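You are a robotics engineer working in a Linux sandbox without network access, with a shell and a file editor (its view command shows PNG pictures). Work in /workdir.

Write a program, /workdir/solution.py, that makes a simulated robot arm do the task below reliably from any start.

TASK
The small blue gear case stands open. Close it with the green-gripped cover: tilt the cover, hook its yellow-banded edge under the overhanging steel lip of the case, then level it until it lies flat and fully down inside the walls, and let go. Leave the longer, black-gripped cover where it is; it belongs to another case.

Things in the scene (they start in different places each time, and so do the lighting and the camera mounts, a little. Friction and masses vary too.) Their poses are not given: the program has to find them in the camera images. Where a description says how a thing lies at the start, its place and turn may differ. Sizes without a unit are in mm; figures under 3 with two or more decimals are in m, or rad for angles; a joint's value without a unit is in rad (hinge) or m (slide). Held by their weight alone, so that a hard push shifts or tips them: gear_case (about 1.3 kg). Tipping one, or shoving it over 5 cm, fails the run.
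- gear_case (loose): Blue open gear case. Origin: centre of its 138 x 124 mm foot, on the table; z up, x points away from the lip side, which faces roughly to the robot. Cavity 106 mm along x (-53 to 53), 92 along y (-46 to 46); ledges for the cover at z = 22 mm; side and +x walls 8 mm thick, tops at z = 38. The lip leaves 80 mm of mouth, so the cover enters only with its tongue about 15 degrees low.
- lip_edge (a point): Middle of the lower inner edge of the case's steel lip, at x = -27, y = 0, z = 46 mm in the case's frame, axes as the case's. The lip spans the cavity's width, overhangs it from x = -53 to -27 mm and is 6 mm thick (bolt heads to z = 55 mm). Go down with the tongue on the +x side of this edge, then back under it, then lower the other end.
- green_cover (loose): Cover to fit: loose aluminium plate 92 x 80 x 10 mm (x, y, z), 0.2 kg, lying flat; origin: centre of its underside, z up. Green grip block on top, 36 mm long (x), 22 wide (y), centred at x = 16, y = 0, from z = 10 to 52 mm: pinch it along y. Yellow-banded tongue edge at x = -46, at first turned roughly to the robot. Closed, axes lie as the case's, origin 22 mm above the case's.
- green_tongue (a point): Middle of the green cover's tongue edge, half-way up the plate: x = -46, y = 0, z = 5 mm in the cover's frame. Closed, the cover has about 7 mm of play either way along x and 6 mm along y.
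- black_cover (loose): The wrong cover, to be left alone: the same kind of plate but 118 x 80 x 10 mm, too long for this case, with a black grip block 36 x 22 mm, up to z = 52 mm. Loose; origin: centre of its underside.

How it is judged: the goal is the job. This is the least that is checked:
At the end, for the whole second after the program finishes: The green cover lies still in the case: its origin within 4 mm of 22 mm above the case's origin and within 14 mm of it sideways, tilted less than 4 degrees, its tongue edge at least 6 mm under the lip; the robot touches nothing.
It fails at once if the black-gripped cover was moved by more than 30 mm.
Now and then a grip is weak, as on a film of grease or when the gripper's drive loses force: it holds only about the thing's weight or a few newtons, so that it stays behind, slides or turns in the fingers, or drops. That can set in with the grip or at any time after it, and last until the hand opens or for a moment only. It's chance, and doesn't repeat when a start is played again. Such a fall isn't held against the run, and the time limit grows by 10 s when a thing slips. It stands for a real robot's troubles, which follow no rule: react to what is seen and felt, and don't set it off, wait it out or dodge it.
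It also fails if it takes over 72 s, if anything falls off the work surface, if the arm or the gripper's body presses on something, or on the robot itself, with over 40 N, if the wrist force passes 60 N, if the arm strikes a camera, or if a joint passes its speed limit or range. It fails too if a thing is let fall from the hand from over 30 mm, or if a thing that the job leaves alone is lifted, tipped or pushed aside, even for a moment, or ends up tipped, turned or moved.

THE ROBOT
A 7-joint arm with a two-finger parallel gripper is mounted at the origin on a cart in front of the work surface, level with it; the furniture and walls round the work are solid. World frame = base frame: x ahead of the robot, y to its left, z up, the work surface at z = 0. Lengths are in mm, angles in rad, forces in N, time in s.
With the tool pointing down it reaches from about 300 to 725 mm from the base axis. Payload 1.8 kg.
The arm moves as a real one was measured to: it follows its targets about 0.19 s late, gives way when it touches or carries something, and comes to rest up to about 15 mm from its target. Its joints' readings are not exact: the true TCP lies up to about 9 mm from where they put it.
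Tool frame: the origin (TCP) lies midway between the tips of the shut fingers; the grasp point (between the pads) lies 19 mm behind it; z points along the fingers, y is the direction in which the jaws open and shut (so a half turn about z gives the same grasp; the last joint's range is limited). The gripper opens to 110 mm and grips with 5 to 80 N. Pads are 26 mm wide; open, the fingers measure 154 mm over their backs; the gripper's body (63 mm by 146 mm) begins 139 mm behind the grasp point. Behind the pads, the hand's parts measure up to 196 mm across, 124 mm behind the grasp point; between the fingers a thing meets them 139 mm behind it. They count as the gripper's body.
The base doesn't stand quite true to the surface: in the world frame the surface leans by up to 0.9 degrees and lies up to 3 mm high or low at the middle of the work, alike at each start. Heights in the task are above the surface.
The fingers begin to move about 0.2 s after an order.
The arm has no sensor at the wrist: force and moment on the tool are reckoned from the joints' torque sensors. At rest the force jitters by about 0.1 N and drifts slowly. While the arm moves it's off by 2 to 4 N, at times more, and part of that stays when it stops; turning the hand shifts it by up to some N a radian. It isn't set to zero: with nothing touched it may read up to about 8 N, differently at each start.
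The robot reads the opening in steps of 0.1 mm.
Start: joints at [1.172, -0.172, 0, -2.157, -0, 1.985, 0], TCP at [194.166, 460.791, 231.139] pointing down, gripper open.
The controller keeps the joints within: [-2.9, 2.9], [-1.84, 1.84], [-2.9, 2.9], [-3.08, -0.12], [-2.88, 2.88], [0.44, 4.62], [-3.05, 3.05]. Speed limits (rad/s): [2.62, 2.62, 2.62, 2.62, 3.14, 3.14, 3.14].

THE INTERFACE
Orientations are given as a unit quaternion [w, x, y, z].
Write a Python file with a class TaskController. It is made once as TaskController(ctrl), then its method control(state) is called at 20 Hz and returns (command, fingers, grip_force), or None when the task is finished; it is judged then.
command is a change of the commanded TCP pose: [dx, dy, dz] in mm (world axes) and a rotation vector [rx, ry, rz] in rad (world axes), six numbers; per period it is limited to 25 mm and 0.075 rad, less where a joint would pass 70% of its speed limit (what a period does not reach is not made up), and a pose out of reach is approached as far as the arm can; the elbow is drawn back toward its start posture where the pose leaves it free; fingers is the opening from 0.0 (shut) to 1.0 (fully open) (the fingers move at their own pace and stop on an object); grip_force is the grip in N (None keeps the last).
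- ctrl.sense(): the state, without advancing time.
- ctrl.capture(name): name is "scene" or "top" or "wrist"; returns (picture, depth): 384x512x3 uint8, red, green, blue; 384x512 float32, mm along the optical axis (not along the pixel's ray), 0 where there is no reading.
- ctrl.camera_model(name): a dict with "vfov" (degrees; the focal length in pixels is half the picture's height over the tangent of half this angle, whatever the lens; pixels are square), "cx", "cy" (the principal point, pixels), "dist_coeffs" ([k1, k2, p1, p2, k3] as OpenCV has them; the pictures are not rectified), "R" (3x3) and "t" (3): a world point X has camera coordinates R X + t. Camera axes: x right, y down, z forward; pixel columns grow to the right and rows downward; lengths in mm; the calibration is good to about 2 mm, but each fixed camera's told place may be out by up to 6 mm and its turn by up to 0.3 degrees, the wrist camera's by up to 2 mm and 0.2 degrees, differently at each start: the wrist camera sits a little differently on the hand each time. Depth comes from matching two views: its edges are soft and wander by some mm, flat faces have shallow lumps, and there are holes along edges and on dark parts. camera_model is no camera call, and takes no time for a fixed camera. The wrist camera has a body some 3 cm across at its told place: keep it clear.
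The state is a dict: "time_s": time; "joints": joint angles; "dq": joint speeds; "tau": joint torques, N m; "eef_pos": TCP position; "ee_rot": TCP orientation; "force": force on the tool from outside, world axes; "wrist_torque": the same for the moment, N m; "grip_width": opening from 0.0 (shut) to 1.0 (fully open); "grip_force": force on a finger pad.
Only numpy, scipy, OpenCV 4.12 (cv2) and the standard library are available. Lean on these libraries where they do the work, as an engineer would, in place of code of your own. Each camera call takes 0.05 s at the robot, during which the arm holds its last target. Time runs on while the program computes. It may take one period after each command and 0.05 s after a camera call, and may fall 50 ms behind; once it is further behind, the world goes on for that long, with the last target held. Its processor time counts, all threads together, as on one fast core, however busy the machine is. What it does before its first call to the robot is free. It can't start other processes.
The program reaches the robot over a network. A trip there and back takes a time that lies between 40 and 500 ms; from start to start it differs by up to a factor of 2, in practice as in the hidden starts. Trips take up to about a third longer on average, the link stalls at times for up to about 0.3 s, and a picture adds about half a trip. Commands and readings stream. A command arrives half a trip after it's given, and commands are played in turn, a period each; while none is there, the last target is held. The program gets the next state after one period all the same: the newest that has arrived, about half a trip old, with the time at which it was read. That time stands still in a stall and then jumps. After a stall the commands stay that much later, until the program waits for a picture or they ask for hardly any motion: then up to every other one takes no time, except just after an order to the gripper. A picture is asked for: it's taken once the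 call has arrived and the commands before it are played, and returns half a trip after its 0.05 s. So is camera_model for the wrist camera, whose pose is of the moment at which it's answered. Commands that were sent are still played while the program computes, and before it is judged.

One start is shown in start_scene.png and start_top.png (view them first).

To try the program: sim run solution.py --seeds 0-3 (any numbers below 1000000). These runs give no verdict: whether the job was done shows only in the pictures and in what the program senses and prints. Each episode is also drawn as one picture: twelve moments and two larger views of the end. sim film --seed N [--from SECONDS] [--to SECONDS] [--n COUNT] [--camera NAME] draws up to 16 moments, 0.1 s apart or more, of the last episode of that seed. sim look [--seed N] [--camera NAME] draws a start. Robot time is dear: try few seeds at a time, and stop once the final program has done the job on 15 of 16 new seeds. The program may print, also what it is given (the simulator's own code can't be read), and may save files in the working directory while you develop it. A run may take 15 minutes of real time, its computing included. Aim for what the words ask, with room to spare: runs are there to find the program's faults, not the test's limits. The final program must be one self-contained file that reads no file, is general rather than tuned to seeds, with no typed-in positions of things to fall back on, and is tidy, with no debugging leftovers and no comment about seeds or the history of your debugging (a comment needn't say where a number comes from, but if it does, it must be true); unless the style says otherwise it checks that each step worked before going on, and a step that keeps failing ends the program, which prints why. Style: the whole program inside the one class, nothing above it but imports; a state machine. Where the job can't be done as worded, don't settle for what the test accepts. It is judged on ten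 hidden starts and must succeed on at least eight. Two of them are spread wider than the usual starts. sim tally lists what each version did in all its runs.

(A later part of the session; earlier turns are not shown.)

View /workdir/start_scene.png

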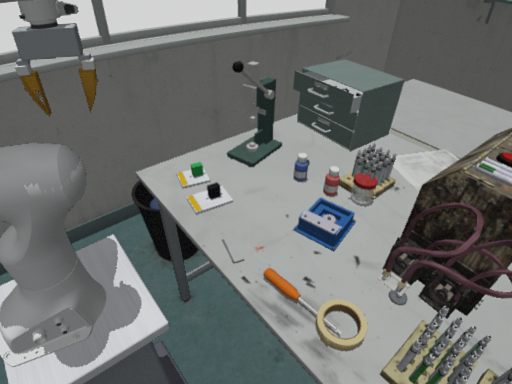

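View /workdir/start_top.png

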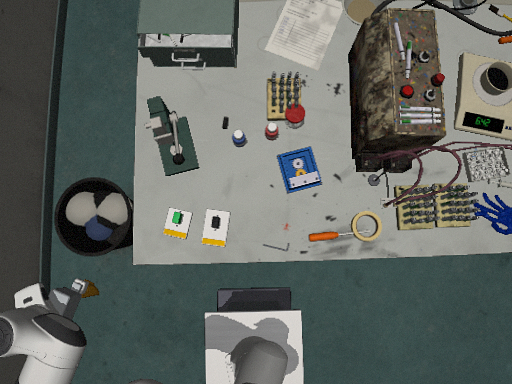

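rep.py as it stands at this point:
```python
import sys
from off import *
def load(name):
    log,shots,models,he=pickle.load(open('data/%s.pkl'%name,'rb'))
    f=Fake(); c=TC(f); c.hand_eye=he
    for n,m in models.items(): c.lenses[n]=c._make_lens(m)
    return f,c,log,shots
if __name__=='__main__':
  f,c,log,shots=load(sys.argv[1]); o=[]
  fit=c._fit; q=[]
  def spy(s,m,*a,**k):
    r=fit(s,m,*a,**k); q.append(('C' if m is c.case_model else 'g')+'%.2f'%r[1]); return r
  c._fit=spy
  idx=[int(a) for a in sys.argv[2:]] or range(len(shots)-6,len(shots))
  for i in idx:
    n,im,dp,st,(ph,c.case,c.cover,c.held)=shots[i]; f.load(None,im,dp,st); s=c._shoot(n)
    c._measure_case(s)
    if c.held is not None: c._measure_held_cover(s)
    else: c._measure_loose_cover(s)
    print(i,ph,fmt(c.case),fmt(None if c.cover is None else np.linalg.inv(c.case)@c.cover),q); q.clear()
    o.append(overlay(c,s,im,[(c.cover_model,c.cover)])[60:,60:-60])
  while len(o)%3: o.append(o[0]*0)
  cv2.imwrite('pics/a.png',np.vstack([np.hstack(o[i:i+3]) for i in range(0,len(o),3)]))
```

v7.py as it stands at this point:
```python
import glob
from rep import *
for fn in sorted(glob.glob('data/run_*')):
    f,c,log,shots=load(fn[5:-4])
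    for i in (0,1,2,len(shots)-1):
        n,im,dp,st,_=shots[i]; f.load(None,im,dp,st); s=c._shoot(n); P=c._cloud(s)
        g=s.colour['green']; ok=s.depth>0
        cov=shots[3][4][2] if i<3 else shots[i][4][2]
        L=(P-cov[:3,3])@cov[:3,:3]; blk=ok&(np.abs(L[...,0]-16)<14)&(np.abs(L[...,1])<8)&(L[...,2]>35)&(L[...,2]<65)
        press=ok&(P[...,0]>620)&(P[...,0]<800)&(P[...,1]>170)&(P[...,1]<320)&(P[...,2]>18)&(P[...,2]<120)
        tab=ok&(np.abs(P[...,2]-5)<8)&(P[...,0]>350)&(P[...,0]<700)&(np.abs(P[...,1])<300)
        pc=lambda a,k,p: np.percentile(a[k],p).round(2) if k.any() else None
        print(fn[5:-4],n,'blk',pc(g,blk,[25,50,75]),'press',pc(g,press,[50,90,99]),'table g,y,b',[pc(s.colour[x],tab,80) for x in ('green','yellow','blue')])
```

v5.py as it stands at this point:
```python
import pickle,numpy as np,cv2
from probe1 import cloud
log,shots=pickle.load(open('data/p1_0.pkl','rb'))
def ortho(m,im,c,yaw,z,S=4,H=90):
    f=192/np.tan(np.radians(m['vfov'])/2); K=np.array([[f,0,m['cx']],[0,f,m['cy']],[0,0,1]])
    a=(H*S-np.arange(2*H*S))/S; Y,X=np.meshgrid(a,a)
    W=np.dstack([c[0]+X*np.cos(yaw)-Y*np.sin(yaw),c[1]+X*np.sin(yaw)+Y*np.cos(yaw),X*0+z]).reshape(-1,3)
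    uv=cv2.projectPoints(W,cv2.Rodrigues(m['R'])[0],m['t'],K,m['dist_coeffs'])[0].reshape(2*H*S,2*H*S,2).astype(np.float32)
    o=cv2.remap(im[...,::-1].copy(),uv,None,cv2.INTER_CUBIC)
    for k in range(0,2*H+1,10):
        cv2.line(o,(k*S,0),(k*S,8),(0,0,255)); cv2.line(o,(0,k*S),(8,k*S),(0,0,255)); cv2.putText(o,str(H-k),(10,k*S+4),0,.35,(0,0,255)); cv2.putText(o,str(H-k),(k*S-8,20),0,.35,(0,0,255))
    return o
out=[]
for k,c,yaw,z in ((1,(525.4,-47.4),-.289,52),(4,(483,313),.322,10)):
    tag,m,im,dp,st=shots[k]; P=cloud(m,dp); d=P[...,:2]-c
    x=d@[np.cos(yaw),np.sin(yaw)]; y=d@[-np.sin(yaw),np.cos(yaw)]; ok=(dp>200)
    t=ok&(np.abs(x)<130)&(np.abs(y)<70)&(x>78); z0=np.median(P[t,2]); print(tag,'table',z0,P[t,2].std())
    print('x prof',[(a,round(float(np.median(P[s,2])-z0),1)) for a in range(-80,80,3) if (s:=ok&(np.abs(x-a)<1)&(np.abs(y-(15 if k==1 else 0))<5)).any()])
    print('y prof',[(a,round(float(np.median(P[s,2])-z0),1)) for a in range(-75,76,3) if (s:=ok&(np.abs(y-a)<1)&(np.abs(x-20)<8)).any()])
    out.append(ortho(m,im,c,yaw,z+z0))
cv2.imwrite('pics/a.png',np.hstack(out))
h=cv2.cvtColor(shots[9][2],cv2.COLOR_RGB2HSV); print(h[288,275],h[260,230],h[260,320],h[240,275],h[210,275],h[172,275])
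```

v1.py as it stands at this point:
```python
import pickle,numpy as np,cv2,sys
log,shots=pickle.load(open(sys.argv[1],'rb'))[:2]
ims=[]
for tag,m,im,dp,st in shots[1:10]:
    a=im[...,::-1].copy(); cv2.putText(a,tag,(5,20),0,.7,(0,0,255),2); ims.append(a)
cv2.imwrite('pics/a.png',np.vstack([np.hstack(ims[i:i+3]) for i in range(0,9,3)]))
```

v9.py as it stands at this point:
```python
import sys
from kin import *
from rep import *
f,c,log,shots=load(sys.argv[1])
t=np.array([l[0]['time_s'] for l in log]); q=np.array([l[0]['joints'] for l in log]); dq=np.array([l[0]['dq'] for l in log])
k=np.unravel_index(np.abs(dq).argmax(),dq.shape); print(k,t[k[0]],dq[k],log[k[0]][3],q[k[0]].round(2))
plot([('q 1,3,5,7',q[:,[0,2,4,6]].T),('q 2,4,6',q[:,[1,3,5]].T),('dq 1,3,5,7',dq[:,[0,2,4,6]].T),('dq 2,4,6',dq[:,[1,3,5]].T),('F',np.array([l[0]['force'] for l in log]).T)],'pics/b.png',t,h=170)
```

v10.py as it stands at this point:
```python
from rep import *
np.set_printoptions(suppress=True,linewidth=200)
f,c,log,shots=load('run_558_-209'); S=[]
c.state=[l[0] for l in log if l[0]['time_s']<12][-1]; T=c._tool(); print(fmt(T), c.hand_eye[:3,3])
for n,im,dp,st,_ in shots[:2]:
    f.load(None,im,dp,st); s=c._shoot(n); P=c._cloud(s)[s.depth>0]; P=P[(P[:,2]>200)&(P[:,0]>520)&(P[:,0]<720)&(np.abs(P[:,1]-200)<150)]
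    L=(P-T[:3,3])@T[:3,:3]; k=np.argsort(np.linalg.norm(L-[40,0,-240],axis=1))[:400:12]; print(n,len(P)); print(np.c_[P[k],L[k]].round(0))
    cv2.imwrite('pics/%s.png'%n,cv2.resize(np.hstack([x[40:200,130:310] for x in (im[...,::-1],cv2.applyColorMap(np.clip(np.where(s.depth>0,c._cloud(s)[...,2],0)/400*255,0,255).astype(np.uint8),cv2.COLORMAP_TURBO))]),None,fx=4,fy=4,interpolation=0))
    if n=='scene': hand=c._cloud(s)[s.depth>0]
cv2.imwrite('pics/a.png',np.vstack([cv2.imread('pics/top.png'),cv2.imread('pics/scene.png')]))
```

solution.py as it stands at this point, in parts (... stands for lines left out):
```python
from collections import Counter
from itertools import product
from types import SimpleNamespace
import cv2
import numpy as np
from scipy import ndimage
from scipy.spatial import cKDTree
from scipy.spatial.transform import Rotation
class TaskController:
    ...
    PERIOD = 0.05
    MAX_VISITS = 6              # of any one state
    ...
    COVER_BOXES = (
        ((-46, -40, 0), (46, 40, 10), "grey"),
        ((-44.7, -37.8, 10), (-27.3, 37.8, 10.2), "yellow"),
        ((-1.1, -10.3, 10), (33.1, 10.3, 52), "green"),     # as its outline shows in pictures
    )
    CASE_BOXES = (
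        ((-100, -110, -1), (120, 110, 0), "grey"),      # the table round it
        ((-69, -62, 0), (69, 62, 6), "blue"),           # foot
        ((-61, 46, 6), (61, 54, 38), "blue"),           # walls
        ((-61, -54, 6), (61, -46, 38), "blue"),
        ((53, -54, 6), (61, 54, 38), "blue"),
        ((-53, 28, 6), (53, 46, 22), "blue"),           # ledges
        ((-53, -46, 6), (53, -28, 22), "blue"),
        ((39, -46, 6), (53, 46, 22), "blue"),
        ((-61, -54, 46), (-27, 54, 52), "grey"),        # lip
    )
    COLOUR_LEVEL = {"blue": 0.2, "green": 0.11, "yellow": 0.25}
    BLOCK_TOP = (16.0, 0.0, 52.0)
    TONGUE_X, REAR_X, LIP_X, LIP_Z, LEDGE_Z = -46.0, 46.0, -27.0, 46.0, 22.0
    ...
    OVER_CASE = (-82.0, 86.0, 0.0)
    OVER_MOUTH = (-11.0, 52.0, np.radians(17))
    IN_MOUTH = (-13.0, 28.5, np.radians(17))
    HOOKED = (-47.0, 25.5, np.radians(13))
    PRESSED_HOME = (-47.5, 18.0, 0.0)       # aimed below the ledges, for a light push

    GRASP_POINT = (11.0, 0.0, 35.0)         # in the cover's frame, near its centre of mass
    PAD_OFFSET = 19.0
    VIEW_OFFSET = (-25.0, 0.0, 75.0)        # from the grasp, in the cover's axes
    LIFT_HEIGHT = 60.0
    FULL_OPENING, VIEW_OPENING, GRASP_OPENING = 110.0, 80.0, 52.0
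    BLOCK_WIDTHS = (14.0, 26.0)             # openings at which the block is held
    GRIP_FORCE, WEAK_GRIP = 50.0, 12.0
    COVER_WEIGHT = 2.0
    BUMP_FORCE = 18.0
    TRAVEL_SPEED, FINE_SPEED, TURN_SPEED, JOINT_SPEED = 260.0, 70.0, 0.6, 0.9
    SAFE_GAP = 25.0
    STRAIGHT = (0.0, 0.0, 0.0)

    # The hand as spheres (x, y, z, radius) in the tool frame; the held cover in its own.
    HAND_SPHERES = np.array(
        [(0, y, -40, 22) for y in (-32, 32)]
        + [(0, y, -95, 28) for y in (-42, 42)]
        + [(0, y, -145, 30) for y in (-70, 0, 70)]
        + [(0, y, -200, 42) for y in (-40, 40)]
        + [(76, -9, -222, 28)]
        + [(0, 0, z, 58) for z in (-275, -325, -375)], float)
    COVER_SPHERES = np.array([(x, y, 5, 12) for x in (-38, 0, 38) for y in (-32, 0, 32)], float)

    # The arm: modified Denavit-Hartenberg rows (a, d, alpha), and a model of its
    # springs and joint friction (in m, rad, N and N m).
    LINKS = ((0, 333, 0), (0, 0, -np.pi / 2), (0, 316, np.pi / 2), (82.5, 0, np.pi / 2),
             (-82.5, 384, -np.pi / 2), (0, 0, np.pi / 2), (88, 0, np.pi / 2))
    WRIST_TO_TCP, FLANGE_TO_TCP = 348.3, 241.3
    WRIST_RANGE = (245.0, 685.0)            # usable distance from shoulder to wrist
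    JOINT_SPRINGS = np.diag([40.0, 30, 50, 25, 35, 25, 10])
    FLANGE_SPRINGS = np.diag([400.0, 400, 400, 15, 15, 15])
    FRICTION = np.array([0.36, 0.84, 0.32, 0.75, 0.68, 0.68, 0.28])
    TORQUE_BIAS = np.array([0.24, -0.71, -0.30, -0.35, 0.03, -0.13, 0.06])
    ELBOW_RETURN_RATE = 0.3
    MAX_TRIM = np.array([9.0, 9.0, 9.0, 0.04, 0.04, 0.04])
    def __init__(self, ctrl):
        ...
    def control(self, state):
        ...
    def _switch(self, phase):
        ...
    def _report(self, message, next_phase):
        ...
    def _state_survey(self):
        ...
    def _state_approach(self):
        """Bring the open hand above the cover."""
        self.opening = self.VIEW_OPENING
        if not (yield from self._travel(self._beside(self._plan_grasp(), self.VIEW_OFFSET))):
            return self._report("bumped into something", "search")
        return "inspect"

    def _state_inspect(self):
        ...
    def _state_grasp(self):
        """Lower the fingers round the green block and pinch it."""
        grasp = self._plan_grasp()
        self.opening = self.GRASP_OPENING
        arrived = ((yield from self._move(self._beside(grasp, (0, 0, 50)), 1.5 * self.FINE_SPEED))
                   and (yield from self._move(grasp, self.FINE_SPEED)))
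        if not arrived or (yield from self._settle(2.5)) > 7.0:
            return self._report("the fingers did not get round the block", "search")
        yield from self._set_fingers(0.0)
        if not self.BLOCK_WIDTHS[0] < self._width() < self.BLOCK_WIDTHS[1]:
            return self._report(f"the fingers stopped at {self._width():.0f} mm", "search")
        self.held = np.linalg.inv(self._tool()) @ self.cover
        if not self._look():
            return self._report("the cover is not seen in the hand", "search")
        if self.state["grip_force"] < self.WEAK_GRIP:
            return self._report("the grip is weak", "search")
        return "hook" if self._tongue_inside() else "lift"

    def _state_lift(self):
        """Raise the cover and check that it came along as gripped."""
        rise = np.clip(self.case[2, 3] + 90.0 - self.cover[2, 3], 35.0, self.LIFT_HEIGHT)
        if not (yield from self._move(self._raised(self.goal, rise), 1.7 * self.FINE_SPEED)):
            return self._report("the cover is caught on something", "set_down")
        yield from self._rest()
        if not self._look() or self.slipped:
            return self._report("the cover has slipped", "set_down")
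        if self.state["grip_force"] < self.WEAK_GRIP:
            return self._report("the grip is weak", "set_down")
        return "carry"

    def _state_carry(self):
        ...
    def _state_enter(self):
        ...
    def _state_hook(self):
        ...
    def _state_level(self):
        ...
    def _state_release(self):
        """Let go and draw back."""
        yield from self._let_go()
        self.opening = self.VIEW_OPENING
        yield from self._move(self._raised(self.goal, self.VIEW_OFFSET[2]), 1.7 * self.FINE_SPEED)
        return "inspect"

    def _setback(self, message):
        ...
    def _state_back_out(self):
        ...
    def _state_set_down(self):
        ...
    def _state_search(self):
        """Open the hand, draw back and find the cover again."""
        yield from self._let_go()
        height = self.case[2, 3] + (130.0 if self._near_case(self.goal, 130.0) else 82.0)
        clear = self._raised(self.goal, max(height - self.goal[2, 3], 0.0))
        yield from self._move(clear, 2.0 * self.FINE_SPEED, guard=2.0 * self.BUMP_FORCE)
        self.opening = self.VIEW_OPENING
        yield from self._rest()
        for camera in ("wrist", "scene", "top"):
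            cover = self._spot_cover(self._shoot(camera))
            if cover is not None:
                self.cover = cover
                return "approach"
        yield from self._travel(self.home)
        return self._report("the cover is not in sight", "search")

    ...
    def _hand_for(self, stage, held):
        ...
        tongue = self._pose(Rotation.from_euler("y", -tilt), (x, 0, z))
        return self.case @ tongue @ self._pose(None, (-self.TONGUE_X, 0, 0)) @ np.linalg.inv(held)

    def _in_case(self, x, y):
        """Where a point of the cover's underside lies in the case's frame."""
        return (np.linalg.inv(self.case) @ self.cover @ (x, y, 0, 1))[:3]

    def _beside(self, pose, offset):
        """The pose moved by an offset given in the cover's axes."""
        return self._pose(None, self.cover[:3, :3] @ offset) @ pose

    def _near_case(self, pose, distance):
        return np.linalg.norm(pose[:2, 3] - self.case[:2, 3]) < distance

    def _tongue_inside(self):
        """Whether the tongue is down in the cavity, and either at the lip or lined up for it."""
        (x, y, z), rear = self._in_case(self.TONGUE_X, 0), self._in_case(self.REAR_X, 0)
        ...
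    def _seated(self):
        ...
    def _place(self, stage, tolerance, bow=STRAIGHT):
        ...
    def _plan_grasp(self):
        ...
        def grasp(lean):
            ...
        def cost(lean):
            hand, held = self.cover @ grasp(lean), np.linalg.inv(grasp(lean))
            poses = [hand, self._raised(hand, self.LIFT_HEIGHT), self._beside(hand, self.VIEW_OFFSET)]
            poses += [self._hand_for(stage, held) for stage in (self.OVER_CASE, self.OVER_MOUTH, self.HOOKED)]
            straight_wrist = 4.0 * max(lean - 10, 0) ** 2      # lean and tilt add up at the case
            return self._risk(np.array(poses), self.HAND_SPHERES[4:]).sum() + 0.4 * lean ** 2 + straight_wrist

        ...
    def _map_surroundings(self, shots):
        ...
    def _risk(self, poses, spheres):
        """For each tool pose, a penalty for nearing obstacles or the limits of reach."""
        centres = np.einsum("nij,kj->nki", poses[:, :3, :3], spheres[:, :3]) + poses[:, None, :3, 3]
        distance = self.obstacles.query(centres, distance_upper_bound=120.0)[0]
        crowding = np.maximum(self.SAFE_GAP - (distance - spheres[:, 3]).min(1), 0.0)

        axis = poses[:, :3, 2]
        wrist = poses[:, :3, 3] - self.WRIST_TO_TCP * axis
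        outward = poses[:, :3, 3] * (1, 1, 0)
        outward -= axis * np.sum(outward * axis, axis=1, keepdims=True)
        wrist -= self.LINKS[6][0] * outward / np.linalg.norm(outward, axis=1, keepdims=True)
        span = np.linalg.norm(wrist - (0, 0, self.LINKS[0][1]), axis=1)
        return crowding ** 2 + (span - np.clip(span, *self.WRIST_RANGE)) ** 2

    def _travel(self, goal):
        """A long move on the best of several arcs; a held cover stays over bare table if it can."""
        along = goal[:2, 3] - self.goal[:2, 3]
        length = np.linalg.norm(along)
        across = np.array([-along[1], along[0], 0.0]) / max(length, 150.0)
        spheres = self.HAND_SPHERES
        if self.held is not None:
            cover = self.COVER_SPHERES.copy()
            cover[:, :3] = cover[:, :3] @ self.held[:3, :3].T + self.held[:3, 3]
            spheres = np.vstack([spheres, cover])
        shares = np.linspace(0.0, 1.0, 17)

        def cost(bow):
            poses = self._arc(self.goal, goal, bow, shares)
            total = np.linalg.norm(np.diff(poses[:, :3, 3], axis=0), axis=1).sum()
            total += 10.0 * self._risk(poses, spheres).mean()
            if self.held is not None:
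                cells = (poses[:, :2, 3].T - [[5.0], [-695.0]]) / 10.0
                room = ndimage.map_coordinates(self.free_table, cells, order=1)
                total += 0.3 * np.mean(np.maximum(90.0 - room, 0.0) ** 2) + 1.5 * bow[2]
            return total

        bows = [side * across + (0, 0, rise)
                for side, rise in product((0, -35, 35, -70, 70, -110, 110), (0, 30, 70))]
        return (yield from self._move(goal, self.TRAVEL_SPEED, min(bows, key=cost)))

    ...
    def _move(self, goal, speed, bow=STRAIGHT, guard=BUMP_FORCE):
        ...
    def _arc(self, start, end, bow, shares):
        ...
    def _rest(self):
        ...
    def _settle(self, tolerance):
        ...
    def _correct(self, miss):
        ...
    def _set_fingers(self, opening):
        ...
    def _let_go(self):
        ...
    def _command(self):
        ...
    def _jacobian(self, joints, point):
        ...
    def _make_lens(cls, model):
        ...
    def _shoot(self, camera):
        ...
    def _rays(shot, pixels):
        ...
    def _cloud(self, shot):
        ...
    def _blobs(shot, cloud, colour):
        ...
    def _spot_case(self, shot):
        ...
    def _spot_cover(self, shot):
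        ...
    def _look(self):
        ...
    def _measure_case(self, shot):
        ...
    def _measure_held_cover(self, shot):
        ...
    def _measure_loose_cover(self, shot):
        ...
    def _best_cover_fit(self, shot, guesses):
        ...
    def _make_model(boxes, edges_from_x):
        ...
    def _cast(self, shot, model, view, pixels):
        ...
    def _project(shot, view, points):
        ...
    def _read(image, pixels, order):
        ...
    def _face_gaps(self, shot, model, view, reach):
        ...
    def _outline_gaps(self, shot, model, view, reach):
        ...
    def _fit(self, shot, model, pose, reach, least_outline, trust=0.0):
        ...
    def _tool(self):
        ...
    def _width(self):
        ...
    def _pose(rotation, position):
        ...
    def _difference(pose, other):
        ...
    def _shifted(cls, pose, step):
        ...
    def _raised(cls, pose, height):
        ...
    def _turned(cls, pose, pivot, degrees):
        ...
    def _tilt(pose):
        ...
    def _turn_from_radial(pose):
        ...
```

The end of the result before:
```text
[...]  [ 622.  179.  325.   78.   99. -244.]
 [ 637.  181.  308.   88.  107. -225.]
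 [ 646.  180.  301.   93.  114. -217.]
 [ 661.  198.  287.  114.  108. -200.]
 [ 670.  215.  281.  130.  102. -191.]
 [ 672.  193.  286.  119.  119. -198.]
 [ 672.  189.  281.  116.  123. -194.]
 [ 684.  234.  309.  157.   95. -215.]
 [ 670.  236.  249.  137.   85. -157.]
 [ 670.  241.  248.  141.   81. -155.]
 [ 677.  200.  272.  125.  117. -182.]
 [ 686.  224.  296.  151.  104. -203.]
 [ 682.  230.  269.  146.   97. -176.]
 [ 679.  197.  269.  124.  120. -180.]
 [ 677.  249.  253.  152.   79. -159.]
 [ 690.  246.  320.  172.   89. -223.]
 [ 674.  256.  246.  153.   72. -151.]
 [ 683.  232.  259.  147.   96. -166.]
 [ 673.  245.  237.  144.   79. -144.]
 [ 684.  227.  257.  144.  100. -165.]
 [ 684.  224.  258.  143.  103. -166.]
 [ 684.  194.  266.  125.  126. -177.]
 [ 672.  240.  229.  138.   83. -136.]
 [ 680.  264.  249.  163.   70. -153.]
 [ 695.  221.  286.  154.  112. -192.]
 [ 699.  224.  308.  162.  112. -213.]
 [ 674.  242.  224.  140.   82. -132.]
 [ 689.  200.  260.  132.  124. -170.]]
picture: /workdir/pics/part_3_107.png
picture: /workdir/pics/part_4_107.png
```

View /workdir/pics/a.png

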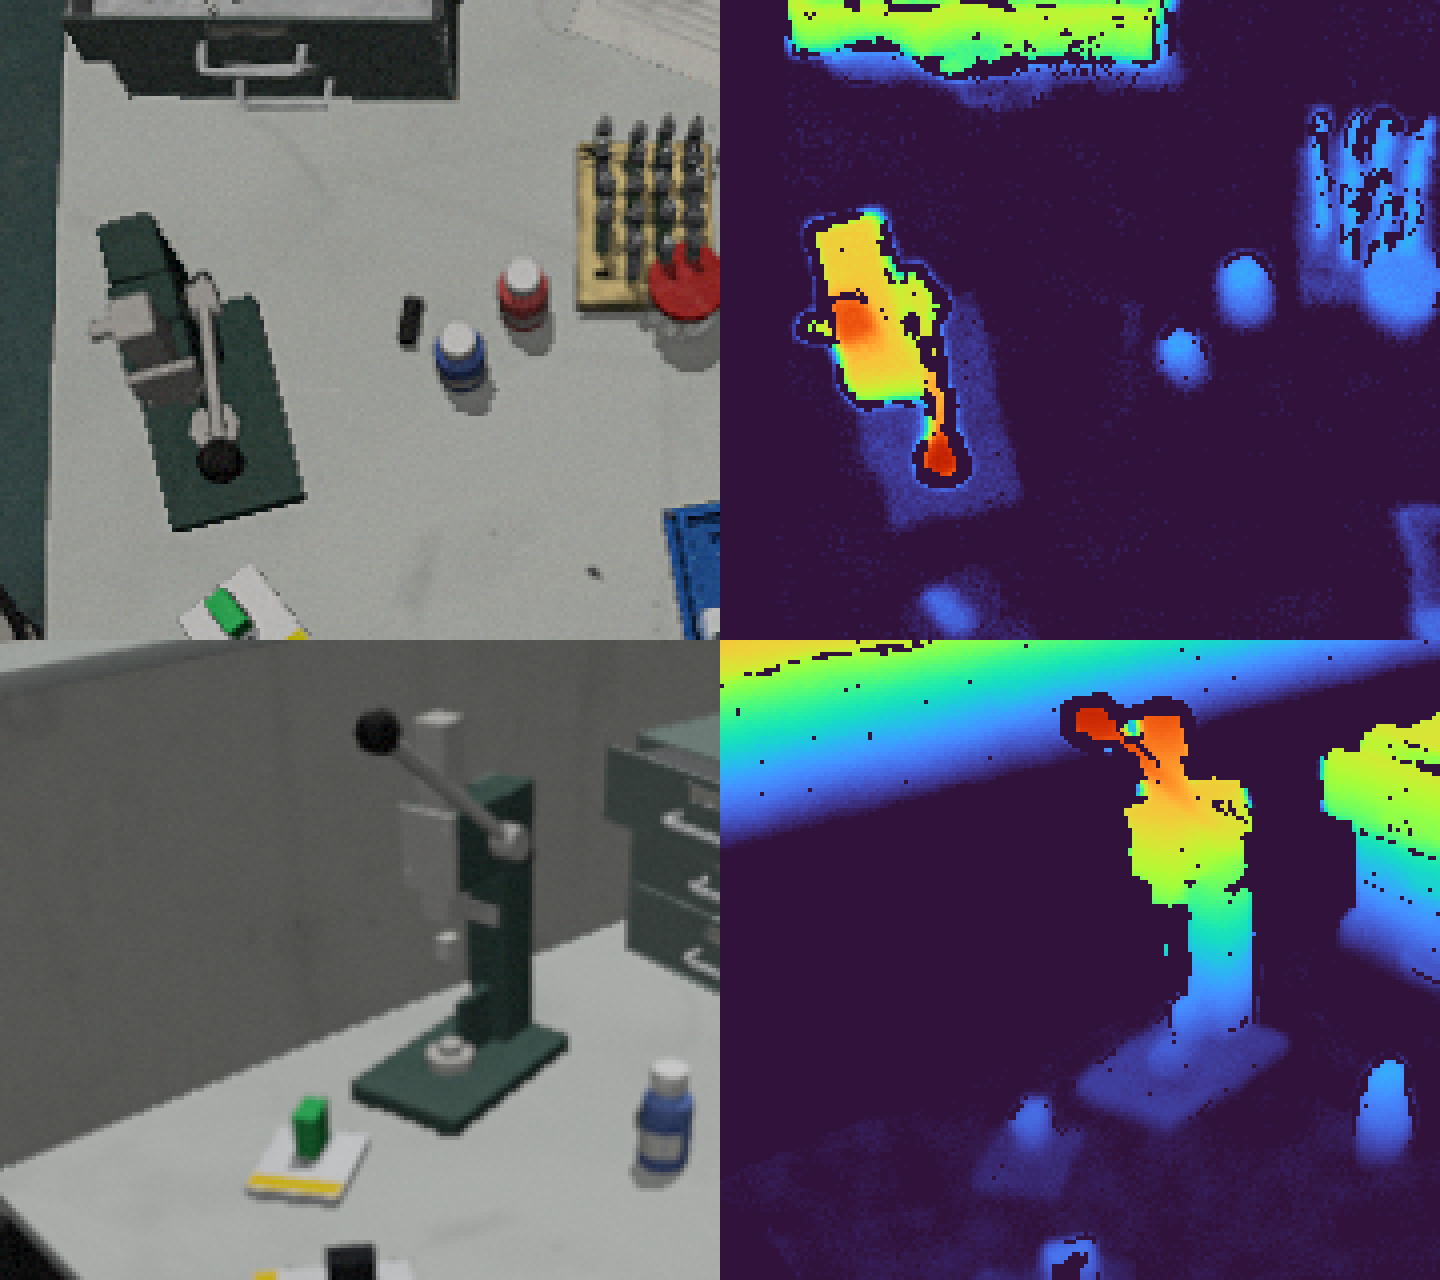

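```bash
cd /workdir; cat > v11.py <<'E'
import glob
from rep import *
pts=[];col=[]
def add(c,f,n,im,dp,st):
    f.load(None,im,dp,st); s=c._shoot(n); T=c._tool(); P=c._cloud(s)
    ok=(s.depth>0)&((cv2.dilate(s.depth,np.ones((3,3)))-cv2.erode(s.depth,np.ones((3,3))))<25)
    L=(P[ok]-T[:3,3])@T[:3,:3]; k=(np.abs(L[:,:2])<150).all(1)&(L[:,2]<-5)&(L[:,2]>-450)&(P[ok][:,2]>120); pts.append(L[k]); col.append(cv2.remap(im,*c.lenses[n].maps,1)[ok][k])
for fn in glob.glob('data/run_*'):
    f,c,log,shots=load(fn[5:-4])
    for n,im,dp,st,_ in shots:
        if n!='wrist': add(c,f,n,im,dp,st)
log,shots=pickle.load(open('data/p1_0.pkl','rb')); _,m,im,dp,st=shots[-1]; c.lenses['scene']=c._make_lens(m); add(c,f,'scene',im,dp,st)
L=np.vstack(pts); C=np.vstack(col); o=[]
for z0,z1 in ((-60,0),(-120,-60),(-170,-120),(-210,-170),(-245,-210),(-275,-245),(-305,-275),(-345,-305),(-390,-345),(-450,-390)):
    im=np.full((360,360,3),(120,60,60),np.uint8); k=(L[:,2]>z0)&(L[:,2]<=z1)
    for p,cc in zip(L[k],C[k]): cv2.circle(im,(int(180+p[0]*1.2),int(180-p[1]*1.2)),1,cc[::-1].tolist(),-1)
    for x,y,z,r in c.HAND_SPHERES:
        d=max(z0-z,z-z1,0)
        if d<r: cv2.circle(im,(int(180+x*1.2),int(180-y*1.2)),int(1.2*np.sqrt(r*r-d*d)),(0,255,0))
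    for v in range(-150,151,50): cv2.putText(im,str(v),(int(170+v*1.2),355),0,.3,(0,255,255)); cv2.putText(im,str(v),(0,int(183-v*1.2)),0,.3,(0,255,255))
    cv2.putText(im,'%d..%d'%(z0,z1),(30,20),0,.6,(0,0,255),2); o.append(im)
cv2.imwrite('pics/a.png',np.vstack([np.hstack(o[:5]),np.hstack(o[5:])]))
a=cv2.imread('pics/film_35_107.png')[675:,600:]; b=cv2.imread('pics/part_3_107.png'); t=cv2.imread('pics/part_4_107.png'); print(b.shape)
cv2.imwrite('pics/b.png',np.hstack([cv2.resize(a[130:330,230:430],(700,700)),cv2.resize(b[:b.shape[0]*5//10,b.shape[1]*2//10:][:,:b.shape[0]*5//10],(700,700))]))
E
python3 v11.py
```

View /workdir/pics/a.png

View /workdir/pics/part_3_107.png

View /workdir/pics/part_4_107.png

```text
(450, 1200, 3)
```

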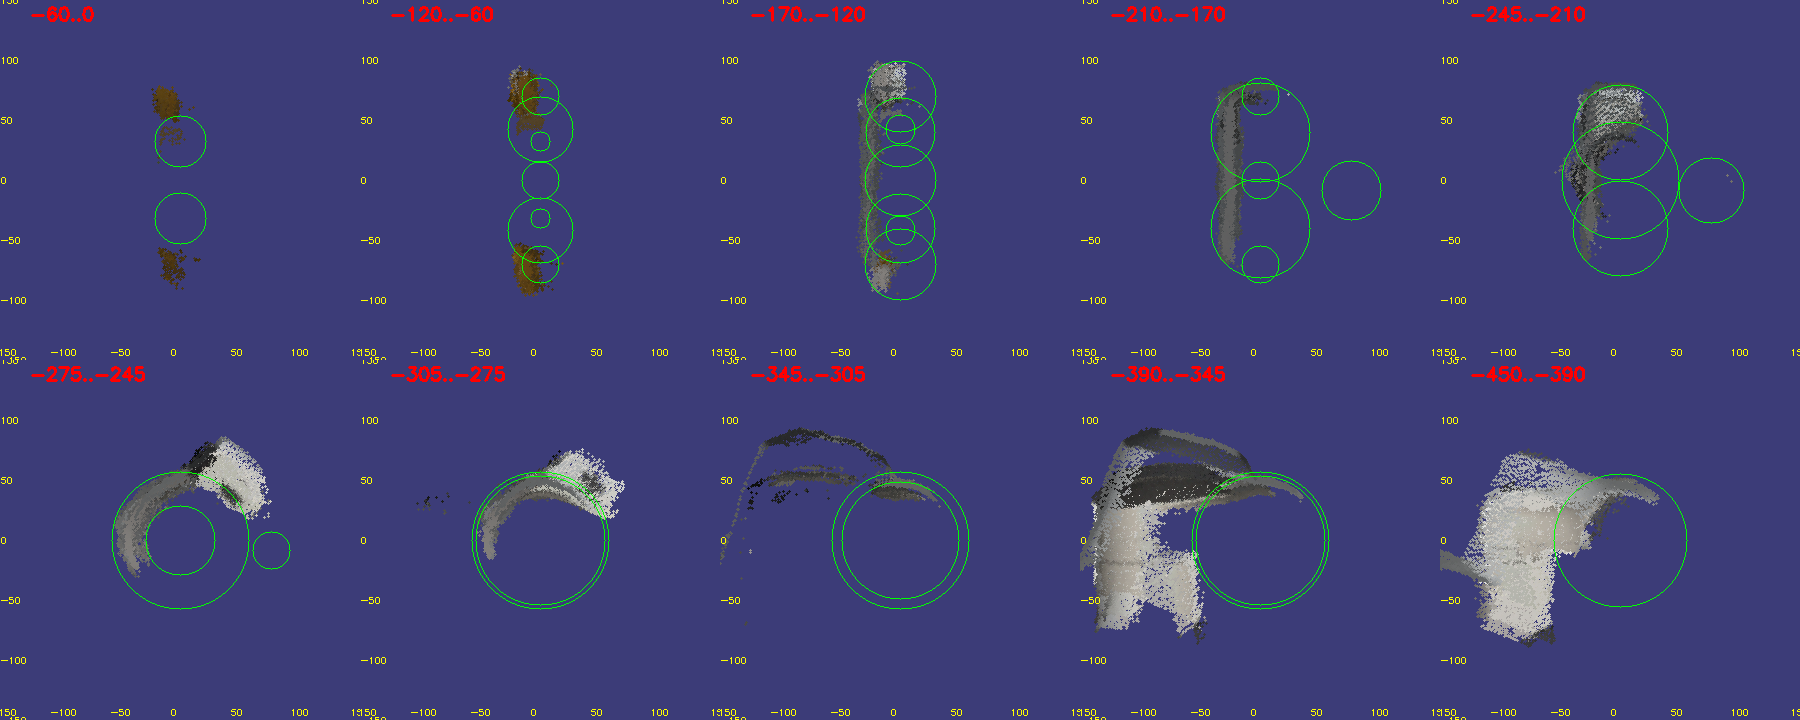

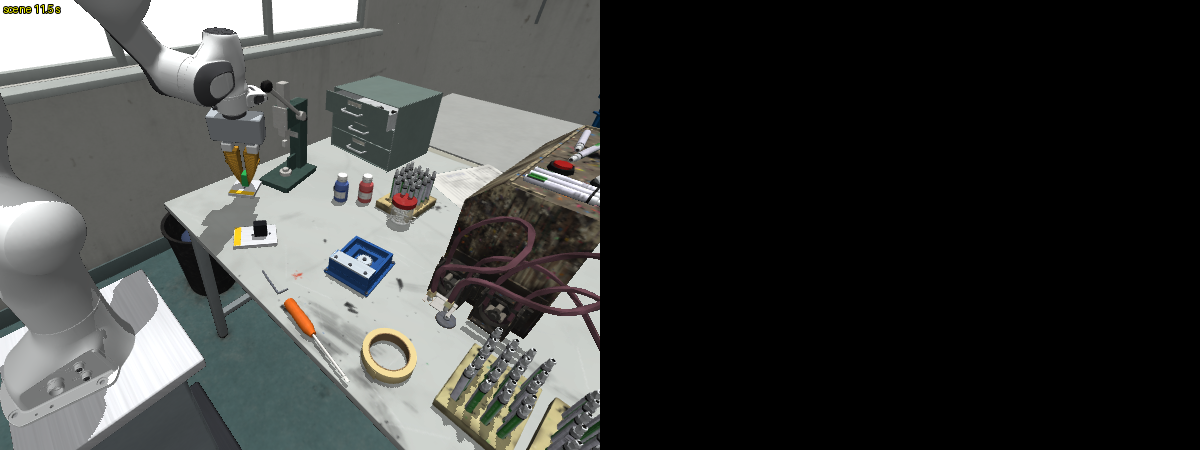

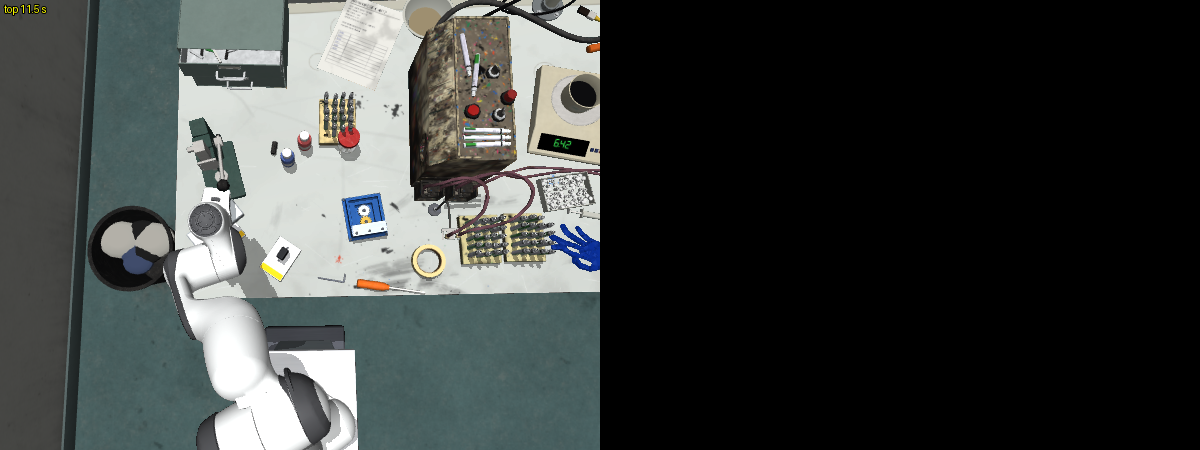

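```bash
cd /workdir; cp solution.py v_first16.py; python3 - <<'E'
s=open('solution.py').read()
def rep(a,b):
    global s
    assert s.count(a)==1,a
    s=s.replace(a,b)
def between(a,b,new):
    global s
    i=s.index(a); j=s.index(b,i); s=s[:i]+new+s[j:]
between("    HAND_SPHERES = np.array(","    COVER_SPHERES",'''    FINGER_SPHERES = np.array([(0, y, -40, 22) for y in (-32, 32)] + [(0, y, -95, 28) for y in (-42, 42)], float)
    HAND_SPHERES = np.array(
        [(0, y, -145, 30) for y in (-70, 0, 70)]                # finger mounts
        + [(0, y, -200, 42) for y in (-40, 40)]                 # gripper body
        + [(76, -9, -222, 28)]                                  # camera
        + [(36, 62, -268, 28), (62, 36, -268, 28)]              # bulge on the last link
        + [(0, 0, z, 54) for z in (-275, -315, -355, -395)], float)
''')
rep("SAFE_GAP = 25.0","SAFE_GAP = 30.0")
rep("spheres = self.HAND_SPHERES\n","spheres = np.vstack([self.FINGER_SPHERES, self.HAND_SPHERES])\n")
rep("self.HAND_SPHERES[4:]","self.HAND_SPHERES")
rep('''        if not (yield from self._travel(self._beside(self._plan_grasp(), self.VIEW_OFFSET))):''',
'''        if not (yield from self._travel(self._above(self._plan_grasp(), self.VIEW_HEIGHT))):''')
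rep("    VIEW_OFFSET = (-25.0, 0.0, 75.0)        # from the grasp, in the cover's axes\n    LIFT_HEIGHT = 60.0\n","    VIEW_HEIGHT, LIFT_HEIGHT = 75.0, 60.0   # above the grasp\n")
rep("self._move(self._beside(grasp, (0, 0, 50)), 1.5","self._move(self._above(grasp, 50.0, self.cover[:3, 2]), 1.5")
rep("self._move(self._raised(self.goal, rise), 1.7","self._move(self._above(self.goal, rise), 1.7")
rep("self._move(self._raised(self.goal, self.VIEW_OFFSET[2]), 1.7","self._move(self._above(self.goal, self.VIEW_HEIGHT), 1.7")
rep("clear = self._raised(self.goal, max(height","clear = self._above(self.goal, max(height")
between("    def _beside(self","    def _near_case",'')
rep('''            poses = [hand, self._raised(hand, self.LIFT_HEIGHT), self._beside(hand, self.VIEW_OFFSET)]
''','''            poses = [hand, self._raised(hand, 20.0)]
''')
rep('''    def _travel(self, goal):''','''    def _above(self, pose, height, up=(0.0, 0.0, 1.0)):
        """The tool pose raised, and leaned back about the pads as far as obstacles call for."""
        raised = self._pose(None, height * np.asarray(up)) @ pose

        def leaned(lean):
            return self._turned(raised, (0, 0, -self.PAD_OFFSET), (0, lean, 0))

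        def cost(lean):
            way = self._arc(pose, leaned(lean), self.STRAIGHT, np.array([0.33, 0.67, 1.0]))
            return self._risk(way, self.HAND_SPHERES).sum() + 0.2 * lean ** 2

        return leaned(min(range(0, 21, 4), key=cost))

    def _travel(self, goal):''')
open('solution.py','w').write(s)
E
cat > clr.py <<'E'
from rep import *
from collections import Counter
np.set_printoptions(suppress=True,linewidth=200)
f,c,log,shots=load('run_558_-209'); S=[]
for n,im,dp,st,_ in shots[:2]:
    f.load(None,im,dp,st); S.append(c._shoot(n))
home=c._tool(); _,case,cov,_=shots[3][4]; c.case,c.cover=case,cov; c._map_surroundings(S)
ways={}
def mv(goal,speed,bow=(0,0,0),guard=0):
    c.last=c._arc(c.goal,goal,bow,np.linspace(0,1,30)); c.goal=goal; return True; yield
c._move=mv
def gap():
    P=c.last; sp=c.HAND_SPHERES; X=np.einsum('nij,kj->nki',P[:,:3,:3],sp[:,:3])+P[:,None,:3,3]; return round((c.obstacles.query(X)[0]-sp[:,3]).min())
def run(g): 
    for _ in g: pass
lean=lambda T: round(np.degrees(c._tilt(T@np.diag([1,-1,-1,1]))))
for x,y,yaw in [(526,222,38),(511,142,-23)]+[(x,y,a) for x in (480,520,550) for y in (100,160,220,280) for a in (-40,0,40)]:
    c.cover=c._pose(Ro.from_euler('z',yaw,degrees=True),(x,y,8)); c.held=None; c.goal=home; g=c._plan_grasp(); o=[]
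    run(c._travel(c._above(g,75))); o.append(gap()); lv=lean(c.goal)
    run(mv(c._above(g,50),0)); o.append(gap()); run(mv(g,0)); o.append(gap())
    c.held=np.linalg.inv(g)@c.cover; run(mv(c._above(g,60),0)); o.append(gap()); ll=lean(c.goal)
    run(c._travel(c._hand_for(c.OVER_CASE,c.held))); o.append(gap())
    print((x,y,yaw),'lean grasp/view/lift',lean(g),lv,ll,'gaps approach,pre,grasp,lift,carry',o)
E
python3 clr.py
```

```text
(526, 222, 38) lean grasp/view/lift 20 32 32 gaps approach,pre,grasp,lift,carry [54, 54, 26, 26, 49]
(511, 142, -23) lean grasp/view/lift 10 22 22 gaps approach,pre,grasp,lift,carry [31, 29, 31, 34, 33]
(480, 100, -40) lean grasp/view/lift 0 0 0 gaps approach,pre,grasp,lift,carry [41, 45, 58, 53, 41]
(480, 100, 0) lean grasp/view/lift 0 0 0 gaps approach,pre,grasp,lift,carry [29, 32, 47, 41, 40]
(480, 100, 40) lean grasp/view/lift 0 8 4 gaps approach,pre,grasp,lift,carry [34, 32, 33, 27, 19]
(480, 160, -40) lean grasp/view/lift 0 0 0 gaps approach,pre,grasp,lift,carry [28, 29, 33, 33, 23]
(480, 160, 0) lean grasp/view/lift 0 16 12 gaps approach,pre,grasp,lift,carry [39, 31, 30, 25, 18]
(480, 160, 40) lean grasp/view/lift 10 14 14 gaps approach,pre,grasp,lift,carry [43, 40, 35, 34, 27]
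(480, 220, -40) lean grasp/view/lift 0 12 12 gaps approach,pre,grasp,lift,carry [33, 28, 28, 33, 21]
(480, 220, 0) lean grasp/view/lift 10 10 10 gaps approach,pre,grasp,lift,carry [41, 39, 39, 39, 39]
(480, 220, 40) lean grasp/view/lift 10 14 14 gaps approach,pre,grasp,lift,carry [39, 38, 34, 33, 31]
(480, 280, -40) lean grasp/view/lift 0 0 0 gaps approach,pre,grasp,lift,carry [34, 34, 41, 37, 27]
(480, 280, 0) lean grasp/view/lift 0 0 0 gaps approach,pre,grasp,lift,carry [38, 36, 36, 36, 30]
(480, 280, 40) lean grasp/view/lift 0 0 0 gaps approach,pre,grasp,lift,carry [56, 55, 56, 55, 36]
(520, 100, -40) lean grasp/view/lift 0 12 0 gaps approach,pre,grasp,lift,carry [27, 27, 30, 30, 30]
(520, 100, 0) lean grasp/view/lift 5 13 5 gaps approach,pre,grasp,lift,carry [26, 29, 39, 35, 35]
(520, 100, 40) lean grasp/view/lift 5 17 17 gaps approach,pre,grasp,lift,carry [32, 29, 30, 36, 37]
(520, 160, -40) lean grasp/view/lift 10 30 26 gaps approach,pre,grasp,lift,carry [41, 34, 32, 27, 30]
(520, 160, 0) lean grasp/view/lift 10 30 26 gaps approach,pre,grasp,lift,carry [52, 28, 26, 29, 38]
(520, 160, 40) lean grasp/view/lift 15 23 23 gaps approach,pre,grasp,lift,carry [32, 32, 30, 29, 34]
(520, 220, -40) lean grasp/view/lift 10 22 22 gaps approach,pre,grasp,lift,carry [38, 29, 29, 34, 26]
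(520, 220, 0) lean grasp/view/lift 15 19 19 gaps approach,pre,grasp,lift,carry [38, 38, 30, 29, 22]
(520, 220, 40) lean grasp/view/lift 20 28 28 gaps approach,pre,grasp,lift,carry [44, 43, 29, 28, 43]
(520, 280, -40) lean grasp/view/lift 5 5 5 gaps approach,pre,grasp,lift,carry [32, 31, 31, 31, 14]
(520, 280, 0) lean grasp/view/lift 5 9 9 gaps approach,pre,grasp,lift,carry [38, 36, 32, 31, 33]
(520, 280, 40) lean grasp/view/lift 0 0 0 gaps approach,pre,grasp,lift,carry [43, 43, 42, 42, 17]
(550, 100, -40) lean grasp/view/lift 10 10 10 gaps approach,pre,grasp,lift,carry [24, 35, 37, 37, 37]
(550, 100, 0) lean grasp/view/lift 10 10 10 gaps approach,pre,grasp,lift,carry [19, 26, 33, 33, 33]
(550, 100, 40) lean grasp/view/lift 10 22 22 gaps approach,pre,grasp,lift,carry [32, 30, 31, 36, 38]
(550, 160, -40) lean grasp/view/lift 15 35 35 gaps approach,pre,grasp,lift,carry [28, 28, 26, 22, 26]
(550, 160, 0) lean grasp/view/lift 15 35 35 gaps approach,pre,grasp,lift,carry [41, 33, 25, 25, 43]
(550, 160, 40) lean grasp/view/lift 20 32 32 gaps approach,pre,grasp,lift,carry [32, 27, 27, 33, 37]
(550, 220, -40) lean grasp/view/lift 15 27 27 gaps approach,pre,grasp,lift,carry [39, 30, 28, 28, 17]
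(550, 220, 0) lean grasp/view/lift 20 28 28 gaps approach,pre,grasp,lift,carry [41, 41, 28, 27, 28]
(550, 220, 40) lean grasp/view/lift 25 41 37 gaps approach,pre,grasp,lift,carry [54, 50, 23, 23, 48]
(550, 280, -40) lean grasp/view/lift 10 10 10 gaps approach,pre,grasp,lift,carry [35, 33, 33, 33, 11]
(550, 280, 0) lean grasp/view/lift 10 18 18 gaps approach,pre,grasp,lift,carry [44, 43, 32, 30, 25]
(550, 280, 40) lean grasp/view/lift 5 5 5 gaps approach,pre,grasp,lift,carry [22, 22, 26, 26, 6]
```

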